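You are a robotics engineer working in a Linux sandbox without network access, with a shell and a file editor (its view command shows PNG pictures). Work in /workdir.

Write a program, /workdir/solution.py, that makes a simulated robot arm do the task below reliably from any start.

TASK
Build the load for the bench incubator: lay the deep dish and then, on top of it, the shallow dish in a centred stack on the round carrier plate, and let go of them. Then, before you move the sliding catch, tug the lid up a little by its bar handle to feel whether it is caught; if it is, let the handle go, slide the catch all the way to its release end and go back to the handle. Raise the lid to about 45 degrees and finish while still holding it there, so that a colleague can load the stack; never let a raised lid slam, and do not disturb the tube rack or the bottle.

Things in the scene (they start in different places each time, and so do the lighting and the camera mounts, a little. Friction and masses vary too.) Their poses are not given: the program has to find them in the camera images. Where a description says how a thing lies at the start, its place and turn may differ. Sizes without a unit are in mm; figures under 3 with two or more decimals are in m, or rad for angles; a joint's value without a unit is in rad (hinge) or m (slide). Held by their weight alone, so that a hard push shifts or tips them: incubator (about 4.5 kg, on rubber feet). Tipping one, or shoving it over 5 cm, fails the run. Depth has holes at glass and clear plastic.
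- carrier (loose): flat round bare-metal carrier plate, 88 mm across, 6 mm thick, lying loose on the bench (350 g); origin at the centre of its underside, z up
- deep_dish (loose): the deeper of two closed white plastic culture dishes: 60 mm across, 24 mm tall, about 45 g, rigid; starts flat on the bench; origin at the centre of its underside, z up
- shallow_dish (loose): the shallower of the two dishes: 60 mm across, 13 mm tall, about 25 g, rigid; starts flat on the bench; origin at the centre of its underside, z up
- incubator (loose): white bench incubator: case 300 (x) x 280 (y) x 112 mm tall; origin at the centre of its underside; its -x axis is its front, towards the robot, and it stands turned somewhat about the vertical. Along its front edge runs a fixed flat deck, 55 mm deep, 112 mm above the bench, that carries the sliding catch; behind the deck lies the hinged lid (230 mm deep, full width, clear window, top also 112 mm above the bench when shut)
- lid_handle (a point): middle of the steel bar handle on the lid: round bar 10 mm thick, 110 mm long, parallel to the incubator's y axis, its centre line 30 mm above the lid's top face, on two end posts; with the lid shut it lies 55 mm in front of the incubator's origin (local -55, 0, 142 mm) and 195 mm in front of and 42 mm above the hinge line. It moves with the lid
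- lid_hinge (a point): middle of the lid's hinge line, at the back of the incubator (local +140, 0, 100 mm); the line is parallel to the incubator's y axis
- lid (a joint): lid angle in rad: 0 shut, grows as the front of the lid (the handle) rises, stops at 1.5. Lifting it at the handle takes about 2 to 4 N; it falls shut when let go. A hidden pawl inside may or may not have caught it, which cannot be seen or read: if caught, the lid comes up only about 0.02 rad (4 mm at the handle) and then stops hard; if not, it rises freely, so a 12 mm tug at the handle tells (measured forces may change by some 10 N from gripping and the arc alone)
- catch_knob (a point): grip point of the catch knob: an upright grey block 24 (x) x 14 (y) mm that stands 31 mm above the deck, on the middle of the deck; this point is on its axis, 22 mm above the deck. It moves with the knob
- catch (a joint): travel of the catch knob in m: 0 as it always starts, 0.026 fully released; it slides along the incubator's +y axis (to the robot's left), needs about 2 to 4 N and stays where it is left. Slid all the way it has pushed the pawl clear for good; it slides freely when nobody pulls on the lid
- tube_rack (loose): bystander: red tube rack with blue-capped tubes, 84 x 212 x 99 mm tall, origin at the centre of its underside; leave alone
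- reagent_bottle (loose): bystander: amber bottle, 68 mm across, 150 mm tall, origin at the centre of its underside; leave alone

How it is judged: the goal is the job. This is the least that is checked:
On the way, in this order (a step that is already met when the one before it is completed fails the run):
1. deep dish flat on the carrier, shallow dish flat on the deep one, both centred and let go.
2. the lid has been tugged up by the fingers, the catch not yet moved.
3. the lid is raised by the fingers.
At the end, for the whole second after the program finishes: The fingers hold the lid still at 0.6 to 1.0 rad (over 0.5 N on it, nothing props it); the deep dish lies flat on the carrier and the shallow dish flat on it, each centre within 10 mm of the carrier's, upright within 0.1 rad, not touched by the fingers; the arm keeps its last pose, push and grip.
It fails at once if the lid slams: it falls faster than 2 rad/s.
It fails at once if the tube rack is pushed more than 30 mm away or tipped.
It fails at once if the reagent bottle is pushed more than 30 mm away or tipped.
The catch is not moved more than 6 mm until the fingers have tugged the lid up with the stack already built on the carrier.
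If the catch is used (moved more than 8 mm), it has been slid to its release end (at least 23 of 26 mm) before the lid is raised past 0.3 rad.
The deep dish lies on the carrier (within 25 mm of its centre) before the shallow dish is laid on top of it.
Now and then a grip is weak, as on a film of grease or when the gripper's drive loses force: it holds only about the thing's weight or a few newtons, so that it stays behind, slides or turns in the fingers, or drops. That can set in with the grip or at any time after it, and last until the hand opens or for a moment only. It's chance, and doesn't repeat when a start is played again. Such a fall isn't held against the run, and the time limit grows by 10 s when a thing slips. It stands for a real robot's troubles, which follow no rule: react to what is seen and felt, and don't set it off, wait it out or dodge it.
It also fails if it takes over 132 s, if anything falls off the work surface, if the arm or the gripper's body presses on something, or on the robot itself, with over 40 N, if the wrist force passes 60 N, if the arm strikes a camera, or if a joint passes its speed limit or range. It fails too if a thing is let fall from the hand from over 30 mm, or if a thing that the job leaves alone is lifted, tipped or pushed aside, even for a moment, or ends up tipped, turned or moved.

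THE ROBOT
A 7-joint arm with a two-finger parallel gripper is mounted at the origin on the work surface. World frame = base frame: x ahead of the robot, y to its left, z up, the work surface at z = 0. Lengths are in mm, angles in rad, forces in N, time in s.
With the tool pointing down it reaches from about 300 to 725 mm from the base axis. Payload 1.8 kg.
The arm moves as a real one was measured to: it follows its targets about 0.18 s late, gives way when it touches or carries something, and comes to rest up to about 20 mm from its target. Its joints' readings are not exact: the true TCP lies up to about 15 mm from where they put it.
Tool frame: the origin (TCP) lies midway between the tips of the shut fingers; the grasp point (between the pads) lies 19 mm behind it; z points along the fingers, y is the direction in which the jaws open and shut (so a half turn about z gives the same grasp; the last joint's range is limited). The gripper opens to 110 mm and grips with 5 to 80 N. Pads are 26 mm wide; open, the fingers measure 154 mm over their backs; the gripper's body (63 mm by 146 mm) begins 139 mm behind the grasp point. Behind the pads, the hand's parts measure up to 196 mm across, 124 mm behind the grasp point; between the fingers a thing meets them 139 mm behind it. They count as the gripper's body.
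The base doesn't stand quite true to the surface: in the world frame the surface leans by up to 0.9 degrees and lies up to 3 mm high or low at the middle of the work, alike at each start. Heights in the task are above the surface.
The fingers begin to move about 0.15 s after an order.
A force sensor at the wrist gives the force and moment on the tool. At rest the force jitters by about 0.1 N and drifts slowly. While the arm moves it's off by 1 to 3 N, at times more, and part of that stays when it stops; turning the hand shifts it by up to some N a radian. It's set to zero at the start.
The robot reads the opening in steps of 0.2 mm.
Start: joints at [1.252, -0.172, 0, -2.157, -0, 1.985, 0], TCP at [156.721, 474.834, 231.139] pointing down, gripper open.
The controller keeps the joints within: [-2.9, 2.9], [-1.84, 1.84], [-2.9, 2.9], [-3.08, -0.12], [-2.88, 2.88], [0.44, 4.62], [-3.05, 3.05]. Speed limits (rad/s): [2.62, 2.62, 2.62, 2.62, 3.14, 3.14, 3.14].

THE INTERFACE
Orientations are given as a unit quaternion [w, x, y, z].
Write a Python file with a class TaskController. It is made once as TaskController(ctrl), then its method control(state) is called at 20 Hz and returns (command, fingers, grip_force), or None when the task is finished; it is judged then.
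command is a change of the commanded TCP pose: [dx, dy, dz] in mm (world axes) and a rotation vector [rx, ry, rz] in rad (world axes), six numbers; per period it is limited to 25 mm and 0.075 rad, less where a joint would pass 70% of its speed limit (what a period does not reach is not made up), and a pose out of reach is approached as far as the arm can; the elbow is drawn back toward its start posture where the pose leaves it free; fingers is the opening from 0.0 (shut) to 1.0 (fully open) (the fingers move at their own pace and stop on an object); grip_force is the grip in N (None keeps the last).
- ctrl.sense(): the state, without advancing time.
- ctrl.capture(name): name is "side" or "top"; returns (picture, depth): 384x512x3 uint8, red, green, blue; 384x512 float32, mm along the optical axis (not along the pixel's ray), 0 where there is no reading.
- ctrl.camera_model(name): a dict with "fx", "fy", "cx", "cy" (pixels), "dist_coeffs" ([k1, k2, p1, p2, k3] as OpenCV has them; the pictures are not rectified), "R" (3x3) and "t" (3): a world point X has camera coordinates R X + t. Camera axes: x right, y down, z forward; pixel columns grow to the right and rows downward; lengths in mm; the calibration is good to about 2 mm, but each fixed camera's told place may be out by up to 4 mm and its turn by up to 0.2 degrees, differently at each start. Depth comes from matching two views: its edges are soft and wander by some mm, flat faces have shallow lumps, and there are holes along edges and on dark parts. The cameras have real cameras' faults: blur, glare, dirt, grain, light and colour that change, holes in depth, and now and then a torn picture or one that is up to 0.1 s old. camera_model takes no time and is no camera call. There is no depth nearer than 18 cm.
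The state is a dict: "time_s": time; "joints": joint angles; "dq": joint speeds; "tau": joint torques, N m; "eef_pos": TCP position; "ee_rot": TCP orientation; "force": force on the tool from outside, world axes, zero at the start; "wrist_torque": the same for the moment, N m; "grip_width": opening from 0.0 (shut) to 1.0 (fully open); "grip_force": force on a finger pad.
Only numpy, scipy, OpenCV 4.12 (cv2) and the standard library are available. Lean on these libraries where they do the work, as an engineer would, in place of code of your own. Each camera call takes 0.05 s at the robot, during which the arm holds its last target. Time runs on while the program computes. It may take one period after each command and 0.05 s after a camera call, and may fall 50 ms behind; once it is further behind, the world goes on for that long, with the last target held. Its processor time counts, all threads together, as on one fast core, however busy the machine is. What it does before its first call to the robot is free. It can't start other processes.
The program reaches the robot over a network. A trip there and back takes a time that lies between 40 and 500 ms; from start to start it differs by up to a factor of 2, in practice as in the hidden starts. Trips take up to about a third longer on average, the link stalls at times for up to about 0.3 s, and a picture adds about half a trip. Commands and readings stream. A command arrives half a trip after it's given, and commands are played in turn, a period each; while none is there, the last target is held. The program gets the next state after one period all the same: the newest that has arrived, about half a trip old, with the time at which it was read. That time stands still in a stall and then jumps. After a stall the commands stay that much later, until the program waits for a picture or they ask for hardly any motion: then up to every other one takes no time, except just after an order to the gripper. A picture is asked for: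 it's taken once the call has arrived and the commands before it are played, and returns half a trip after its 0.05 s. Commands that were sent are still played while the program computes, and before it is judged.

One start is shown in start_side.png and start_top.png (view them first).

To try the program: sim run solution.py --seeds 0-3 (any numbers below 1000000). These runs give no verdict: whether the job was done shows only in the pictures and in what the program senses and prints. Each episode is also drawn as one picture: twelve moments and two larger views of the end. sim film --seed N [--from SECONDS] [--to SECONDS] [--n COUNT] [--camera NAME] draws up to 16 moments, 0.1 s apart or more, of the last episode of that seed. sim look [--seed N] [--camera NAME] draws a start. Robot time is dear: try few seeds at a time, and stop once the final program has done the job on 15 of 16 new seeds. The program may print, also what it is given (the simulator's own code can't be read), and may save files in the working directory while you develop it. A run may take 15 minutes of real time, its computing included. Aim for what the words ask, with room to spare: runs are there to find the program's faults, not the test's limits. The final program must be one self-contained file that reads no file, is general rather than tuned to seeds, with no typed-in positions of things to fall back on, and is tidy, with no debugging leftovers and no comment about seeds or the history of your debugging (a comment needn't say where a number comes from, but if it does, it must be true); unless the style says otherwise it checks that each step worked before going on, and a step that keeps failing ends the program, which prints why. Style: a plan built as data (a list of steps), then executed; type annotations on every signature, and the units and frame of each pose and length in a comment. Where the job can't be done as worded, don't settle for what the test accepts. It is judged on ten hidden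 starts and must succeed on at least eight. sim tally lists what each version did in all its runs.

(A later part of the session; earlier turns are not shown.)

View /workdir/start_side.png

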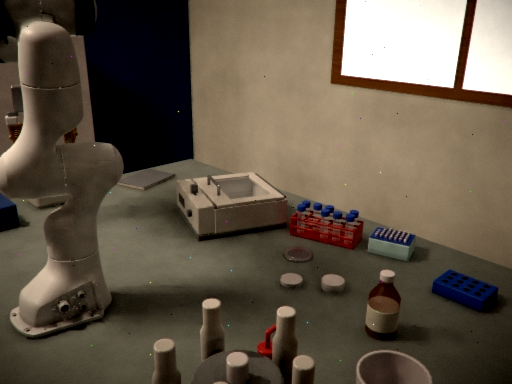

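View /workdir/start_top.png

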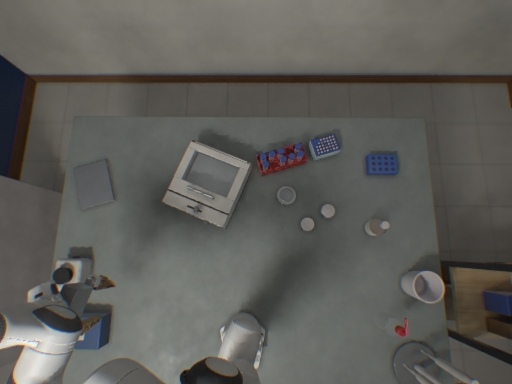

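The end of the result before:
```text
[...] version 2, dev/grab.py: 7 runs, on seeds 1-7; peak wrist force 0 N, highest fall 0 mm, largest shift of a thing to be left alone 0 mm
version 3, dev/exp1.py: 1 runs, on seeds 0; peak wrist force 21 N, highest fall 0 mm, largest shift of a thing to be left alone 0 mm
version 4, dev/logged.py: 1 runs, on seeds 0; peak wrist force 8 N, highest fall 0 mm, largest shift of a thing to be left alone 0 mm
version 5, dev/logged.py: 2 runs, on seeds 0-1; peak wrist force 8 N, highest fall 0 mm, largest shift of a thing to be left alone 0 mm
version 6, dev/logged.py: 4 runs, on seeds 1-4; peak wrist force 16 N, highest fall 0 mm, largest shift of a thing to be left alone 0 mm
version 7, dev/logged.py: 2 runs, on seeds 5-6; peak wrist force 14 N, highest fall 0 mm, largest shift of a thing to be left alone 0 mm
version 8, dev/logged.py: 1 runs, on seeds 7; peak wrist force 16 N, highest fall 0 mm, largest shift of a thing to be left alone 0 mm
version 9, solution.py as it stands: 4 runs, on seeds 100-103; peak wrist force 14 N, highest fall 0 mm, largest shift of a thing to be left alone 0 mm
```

```bash
cd /workdir && sed -n 787,866p solution.py; echo ......; sed -n 1095,1300p solution.py
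```

```bash
cd /workdir && cat > dev/inject.py <<'EOF'

_stack=Job.stack
def stack(self,dishes):
    try:
        yield from _stack(self,dishes)
    except StepFailed as e:
        print('STOP',e,self.dishes,self.carrier,self.overhang); self.nfail=getattr(self,'nfail',0)+1
        raise
Job.stack=stack
_ctl=TaskController.control
def control(s,st):
    if getattr(s.job,'nfail',0)>=2:
        print('log',s.dump()); return None
    return _ctl(s,st)
TaskController.control=control
EOF
python3 dev/mk.py x && sim run dev/logged.py --seeds 102-103
```

```text
# ---------------------------------------------------------------------------------- the job

@dataclass(frozen=True)
class Step:
    name: str
    action: Callable[[], Motion]                  # raises StepFailed unless its own check passes
    needed: Callable[[], bool] = lambda: True
    tries: int = 4
    retry_from: str | None = None                 # an earlier step to go back to after a failure


@dataclass(frozen=True)
class Grip:
    """How a dish was taken."""
    dish: Disc
    centre: Array           # mm, world: where the dish lay
    state: dict[str, Any]   # the robot's, as the fingers closed
    yaw: float              # rad, of the tool then
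    tips_above: float       # mm, of the fingertips above the dish's underside
    place_yaw: float        # rad, of the tool for laying it down


class Job:
    """What is known of the scene, and the steps that work on it."""

    bench: Bench
    case: Incubator
    carrier: Array                  # mm, world: the centre of its top face
    dishes: dict[Disc, Array]       # mm, world: the centres of their top faces, as last seen
    fixtures: Array                 # mm, world: top points of everything but the three discs
    grip: Grip

    def __init__(self, ctrl: Any, arm: Arm, cameras: dict[str, Camera]) -> None:
        self.ctrl, self.arm, self.cameras = ctrl, arm, cameras
        self.hand_seen = False        # the side camera has corrected the readings
        self.bench_felt = False       # a touch has corrected their height
        self.dishes_stale = False     # the hand has been at the dishes since they were last seen
        self.overhang = np.zeros(3)   # mm, world; see `find_overhang`
        self.caught = False           # the last tug found the lid caught
        self.ready_to_raise = False   # the handle is held, and the last tug found the lid free
        self.lid_angle = 0.0          # rad: where on the lid's arc the hand has been sent

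    def plan(self) -> list[Step]:
        return [
            Step("survey the bench", self.survey),
            Step("lay the deep dish on the carrier", partial(self.stack, [DEEP]), tries=5),
            Step("lay the shallow dish on the deep one", partial(self.stack, [DEEP, SHALLOW]), tries=5),
            Step("tug the lid", self.tug_lid),
            Step("release the catch", self.release_catch, needed=lambda: self.caught),
            Step("raise the lid and hold it", self.raise_lid, retry_from="release the catch"),
        ]

    # ------------------------------------------------------------------ looking

    def look(self, name: str, pictures: int = 1) -> View:
        shots = [self.ctrl.capture(name) for _ in range(pictures)]
        self.arm.update(self.ctrl.sense())
        return View(self.cameras[name], shots)

    def survey(self) -> Motion:
        """Find everything, and register the side camera to the top one."""
        yield from self.arm.wait(PERIOD)
        shots, times = [], []
        for name in ("top", "side") * 2:
            shots.append(self.ctrl.capture(name))
            self.arm.update(self.ctrl.sense())
            times.append(self.arm.time)
        # A picture takes one and a half round trips and one period.
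        self.arm.round_trip = float(np.clip((np.median(np.diff(times)) - PERIOD) / 1.5, 0.05, 0.6))
        top, side = View(self.cameras["top"], shots[::2]), View(self.cameras["side"], shots[1::2])

        self.bench = bench = find_bench(top)
        self.case = find_incubator(top, bench)
        plates = find_discs(top, bench, CARRIER.radius, 3.0, 9.0, 0.08)
        if not plates or plates[0][1] < 1.4:
            raise StepFailed("the carrier is not seen")
        self.carrier = bench.point(plates[0][0], CARRIER.thickness)
        self.dishes = find_dishes(top, bench, self.carrier)
        if len(self.dishes) < 2:
            raise StepFailed("the two dishes are not both seen")
......
    def swing_lid(self, angle: float) -> Motion:
        """Move the target along the handle's arc to a lid angle (rad)."""
        arm, case, start = self.arm, self.case, self.lid_angle
        for share in eased(0.4 + abs(angle - start) / 0.2):
            following = start + share * (angle - start)
            step = case.handle(following) - case.handle(self.lid_angle)
            self.lid_angle = following
            yield from arm.send(arm.target + step)
            if angle > start and -arm.force @ unit(step) > 1.5 * CAUGHT_PULL:
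                raise StepFailed("the lid resists")

    def let_go_of_handle(self) -> Motion:
        """Lower a held lid until it rests, only then open the fingers, and draw them clear."""
        arm = self.arm
        if arm.holding is not None:
            yield from self.swing_lid(0.0)
            if not (yield from arm.creep(-UP, 15.0, 45.0, 3.5)):
                raise StepFailed("the lid does not come to rest")
            yield from arm.shift(UP * (arm.position[2] + SAG - arm.aim[2]))
        rise = HANDLE[2] + 32 - self.bench.height(arm.aim)   # mm
        if rise > 0:
            yield from arm.release(BAR_OPENING)
            yield from arm.shift(self.fingers_direction * rise / self.fingers_direction[2], 200)

    def grasp_handle(self) -> Motion:
        """Take the shut lid's handle."""
        arm, case, inward = self.arm, self.case, self.fingers_direction
        yield from self.let_go_of_handle()
        arm.jaws = BAR_OPENING
        tcp = case.handle(0.0) + GRASP_DEPTH * inward   # mm, world
        yield from arm.hover(tcp - 55 * inward, case.hand_turn)
        yield from arm.hover(tcp - 42 * inward, case.hand_turn)
        yield from self.look_at_hand()
        arm.zero_force()
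        blocked = yield from arm.approach(tcp, inward, 20.0, 4.0)
        if blocked or np.linalg.norm(arm.position - tcp) > 8:
            raise StepFailed("the fingers do not come down around the handle")
        arm.zero_force()
        yield from arm.grasp(BAR_THICKNESS, BAR_GRIP)
        self.lid_angle = 0.0

    def tug_lid(self) -> Motion:
        """Tug at the handle to feel whether the lid is caught; the camera checks what is felt."""
        arm, case = self.arm, self.case
        yield from self.grasp_handle()
        start, target = arm.position, arm.target   # mm; world and reading frame
        direction, radius = unit(case.handle(0.06) - case.handle(0.0)), np.linalg.norm(HANDLE - HINGE)

        def rise() -> float:
            """mm that the hand has come up."""
            return (arm.position - start) @ direction

        # The arm runs on for a few mm after its readings have been taken.
        yield from arm.creep(direction, 12.0, 55.0, CAUGHT_PULL, arrived=lambda: rise() > TUG - 3)
        self.lid_angle = float((arm.target - target) @ direction / radius)
        yield from arm.settle()
        pull, lid_rise = -arm.force @ direction, radius * self.look_at_lid()
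        print(f"  tug: hand up {rise():.1f} mm, lid up {lid_rise:.1f} mm, pull {pull:.1f} N")
        self.caught = bool(pull > 0.8 * CAUGHT_PULL and lid_rise < TUG - 1)
        if not self.caught and (lid_rise < TUG - 3 or rise() - lid_rise > 6 or arm.grip_is_weak):
            raise StepFailed("the handle is not held firmly")
        self.ready_to_raise = not self.caught
        print("  the lid is " + ("caught" if self.caught else "free"))

    def release_catch(self) -> Motion:
        """Let the handle go and push the knob to its end stop with the side of the shut fingers."""
        arm, case, inward = self.arm, self.case, self.fingers_direction
        yield from self.let_go_of_handle()
        slide = case.turn.apply([0.0, 1.0, 0.0])
        # The TCP (mm, world) as the fingers' side meets the knob, and 12 mm short of that.
        touching = case.point(np.array([KNOB[0], case.knob_y - (KNOB_WIDTH + PAD_WIDTH) / 2,
                                        DECK_HEIGHT + 11]))
        start = touching - 12 * slide
        yield from arm.hover(start - 50 * inward, case.hand_turn)
        arm.jaws = 0.0
        yield from arm.settle()
        arm.zero_force()
        if (yield from arm.approach(start, inward, 28.0, 4.0)):
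            raise StepFailed("the fingers do not come down beside the knob")
        arm.zero_force()

        def travel() -> float:
            """mm that the hand has pushed the knob."""
            return (arm.position - touching) @ slide

        yield from arm.creep(slide, 16.0, 90.0, 9.0, arrived=lambda: travel() > CATCH_TRAVEL + 20)
        yield from arm.settle()
        pushed, force = travel(), -arm.force @ slide
        print(f"  catch: pushed {pushed:.1f} mm, against {force:.1f} N at the end")
        yield from arm.shift(slide * ((arm.position - arm.aim) @ slide - 12))
        yield from arm.shift(-56 * inward, 200)
        # Sliding takes 2 to 4 N, so this force is the end stop's; the fingers give a few mm under it.
        if force < 8 or not -8 < pushed - CATCH_TRAVEL < 18:
            raise StepFailed("the catch's end stop is not felt where it should be")
        self.caught = False

    def raise_lid(self) -> Motion:
        """Raise the lid to its goal, see that it stays there, and keep holding it."""
        arm = self.arm
        if not self.ready_to_raise:
            yield from self.tug_lid()
            if self.caught:
                raise StepFailed("the lid is still caught")
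        self.ready_to_raise = False
        missing = LID_GOAL + 0.03 - self.lid_angle    # the arm trails its target by about this much
        for _ in range(3):
            yield from self.swing_lid(self.lid_angle + missing)
            yield from arm.settle()
            angle = self.look_at_lid()
            missing = LID_GOAL - angle
            if not 0.06 < abs(missing) < 0.25:
                break
        yield from arm.wait(0.4)
        later = self.look_at_lid()
        yield from arm.wait(PERIOD)
        if abs(missing) > 0.1 or abs(later - angle) > 0.025:
            raise StepFailed(f"the lid is seen at {angle:.2f} rad and then at {later:.2f} rad")
        if arm.grip_is_weak:
            raise StepFailed("the grip is too weak to trust with the lid")
        print(f"  holding the lid at {np.degrees(later):.0f} degrees")


def execute(plan: Sequence[Step], arm: Arm) -> Motion:
    """Run the steps in turn; a failed one is tried again, and one that keeps failing ends the run."""
    names = [step.name for step in plan]
    failures = dict.fromkeys(names, 0)
    index = 0
    while index < len(plan):
        step = plan[index]
        try:
            if step.needed():
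                print(f"{arm.time:5.1f} s  {step.name}")
                yield from step.action()
            index += 1
        except StepFailed as failure:
            failures[step.name] += 1
            print(f"{arm.time:5.1f} s  failed: {failure}")
            if failures[step.name] >= step.tries:
                print(f"Giving up: could not {step.name} in {step.tries} tries; last because {failure}.")
                return
            index = names.index(step.retry_from or step.name)
    print(f"{arm.time:5.1f} s  done")


class TaskController:
    def __init__(self, ctrl: Any) -> None:
        cameras = {name: Camera(name, ctrl.camera_model(name)) for name in ("top", "side")}
        self.arm = Arm(ctrl.sense())
        self.job = Job(ctrl, self.arm, cameras)
        self.motion = execute(self.job.plan(), self.arm)

    def control(self, state: dict[str, Any]) -> tuple[Array, float, float] | None:
        self.arm.update(state)
        command = next(self.motion, None)
        if command is None:
            return None
        return command, self.arm.jaws / JAW_TRAVEL, self.arm.grip
```

```text
seed 102: ran (40.03 s, 0.38 s of it while the program computed)
  peaks (forces smoothed over 0.04 s; joint_speed as a share of its limit): {'wrist_N': 6.77, 'joint_speed': 0.52}
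  printed:
      0.0 s  survey the bench
      1.6 s  lay the deep dish on the carrier
    STOP the stack is 7.9 mm off centre {Disc(name='deep dish', radius=30.0, thickness=24.0): array([ 458.61193099, -126.47736339,   30.66959504]), Disc(name='shallow dish', radius=30.0, thickness=13.0): array([ 396.68496745, -292.41595495,   10.65231273])} [ 450.73162776 -125.69160728    6.63979026] [0. 0. 0.]
     25.5 s  failed: the stack is 7.9 mm off centre
     25.5 s  lay the deep dish on the carrier
    STOP the stack is 8.1 mm off centre {Disc(name='deep dish', radius=30.0, thickness=24.0): array([ 458.80527787, -126.66519712,   30.4952157 ]), Disc(name='shallow dish', radius=30.0, thickness=13.0): array([ 396.60036755, -292.37021005,   11.07087776])} [ 450.73162776 -125.69160728    6.63979026] [0. 0. 0.]
     38.4 s  failed: the stack is 8.1 mm off centre
     38.4 s  lay the deep dish on the carrier
    log 60072
seed 103: ran (46.52 s, 0.38 s of it while the program computed)
  peaks (forces smoothed over 0.04 s; joint_speed as a share of its limit): {'wrist_N': 10.94, 'joint_speed': 0.34}
  printed:
      0.0 s  survey the bench
      2.4 s  lay the deep dish on the carrier
    STOP the stack is 7.4 mm off centre {Disc(name='deep dish', radius=30.0, thickness=24.0): array([ 420.70416612, -128.12416017,   23.58325388]), Disc(name='shallow dish', radius=30.0, thickness=13.0): array([ 526.5266248 , -180.773213  ,    5.17207844])} [ 413.32354111 -127.7128498    -0.50187252] [ 4.51106783 -1.34165433  0.        ]
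     28.1 s  failed: the stack is 7.4 mm off centre
     28.1 s  lay the deep dish on the carrier
    STOP the deep dish is not seen in the stack {Disc(name='shallow dish', radius=30.0, thickness=13.0): array([ 526.66050627, -180.67621688,    4.88190984])} [ 413.32354111 -127.7128498    -0.50187252] [0. 0. 0.]
     44.6 s  failed: the deep dish is not seen in the stack
     44.6 s  lay the deep dish on the carrier
    log 58423
seed 102 drawn, picture: /workdir/pics/film_25_102.png
seed 103 drawn, picture: /workdir/pics/film_25_103.png
2 run
```

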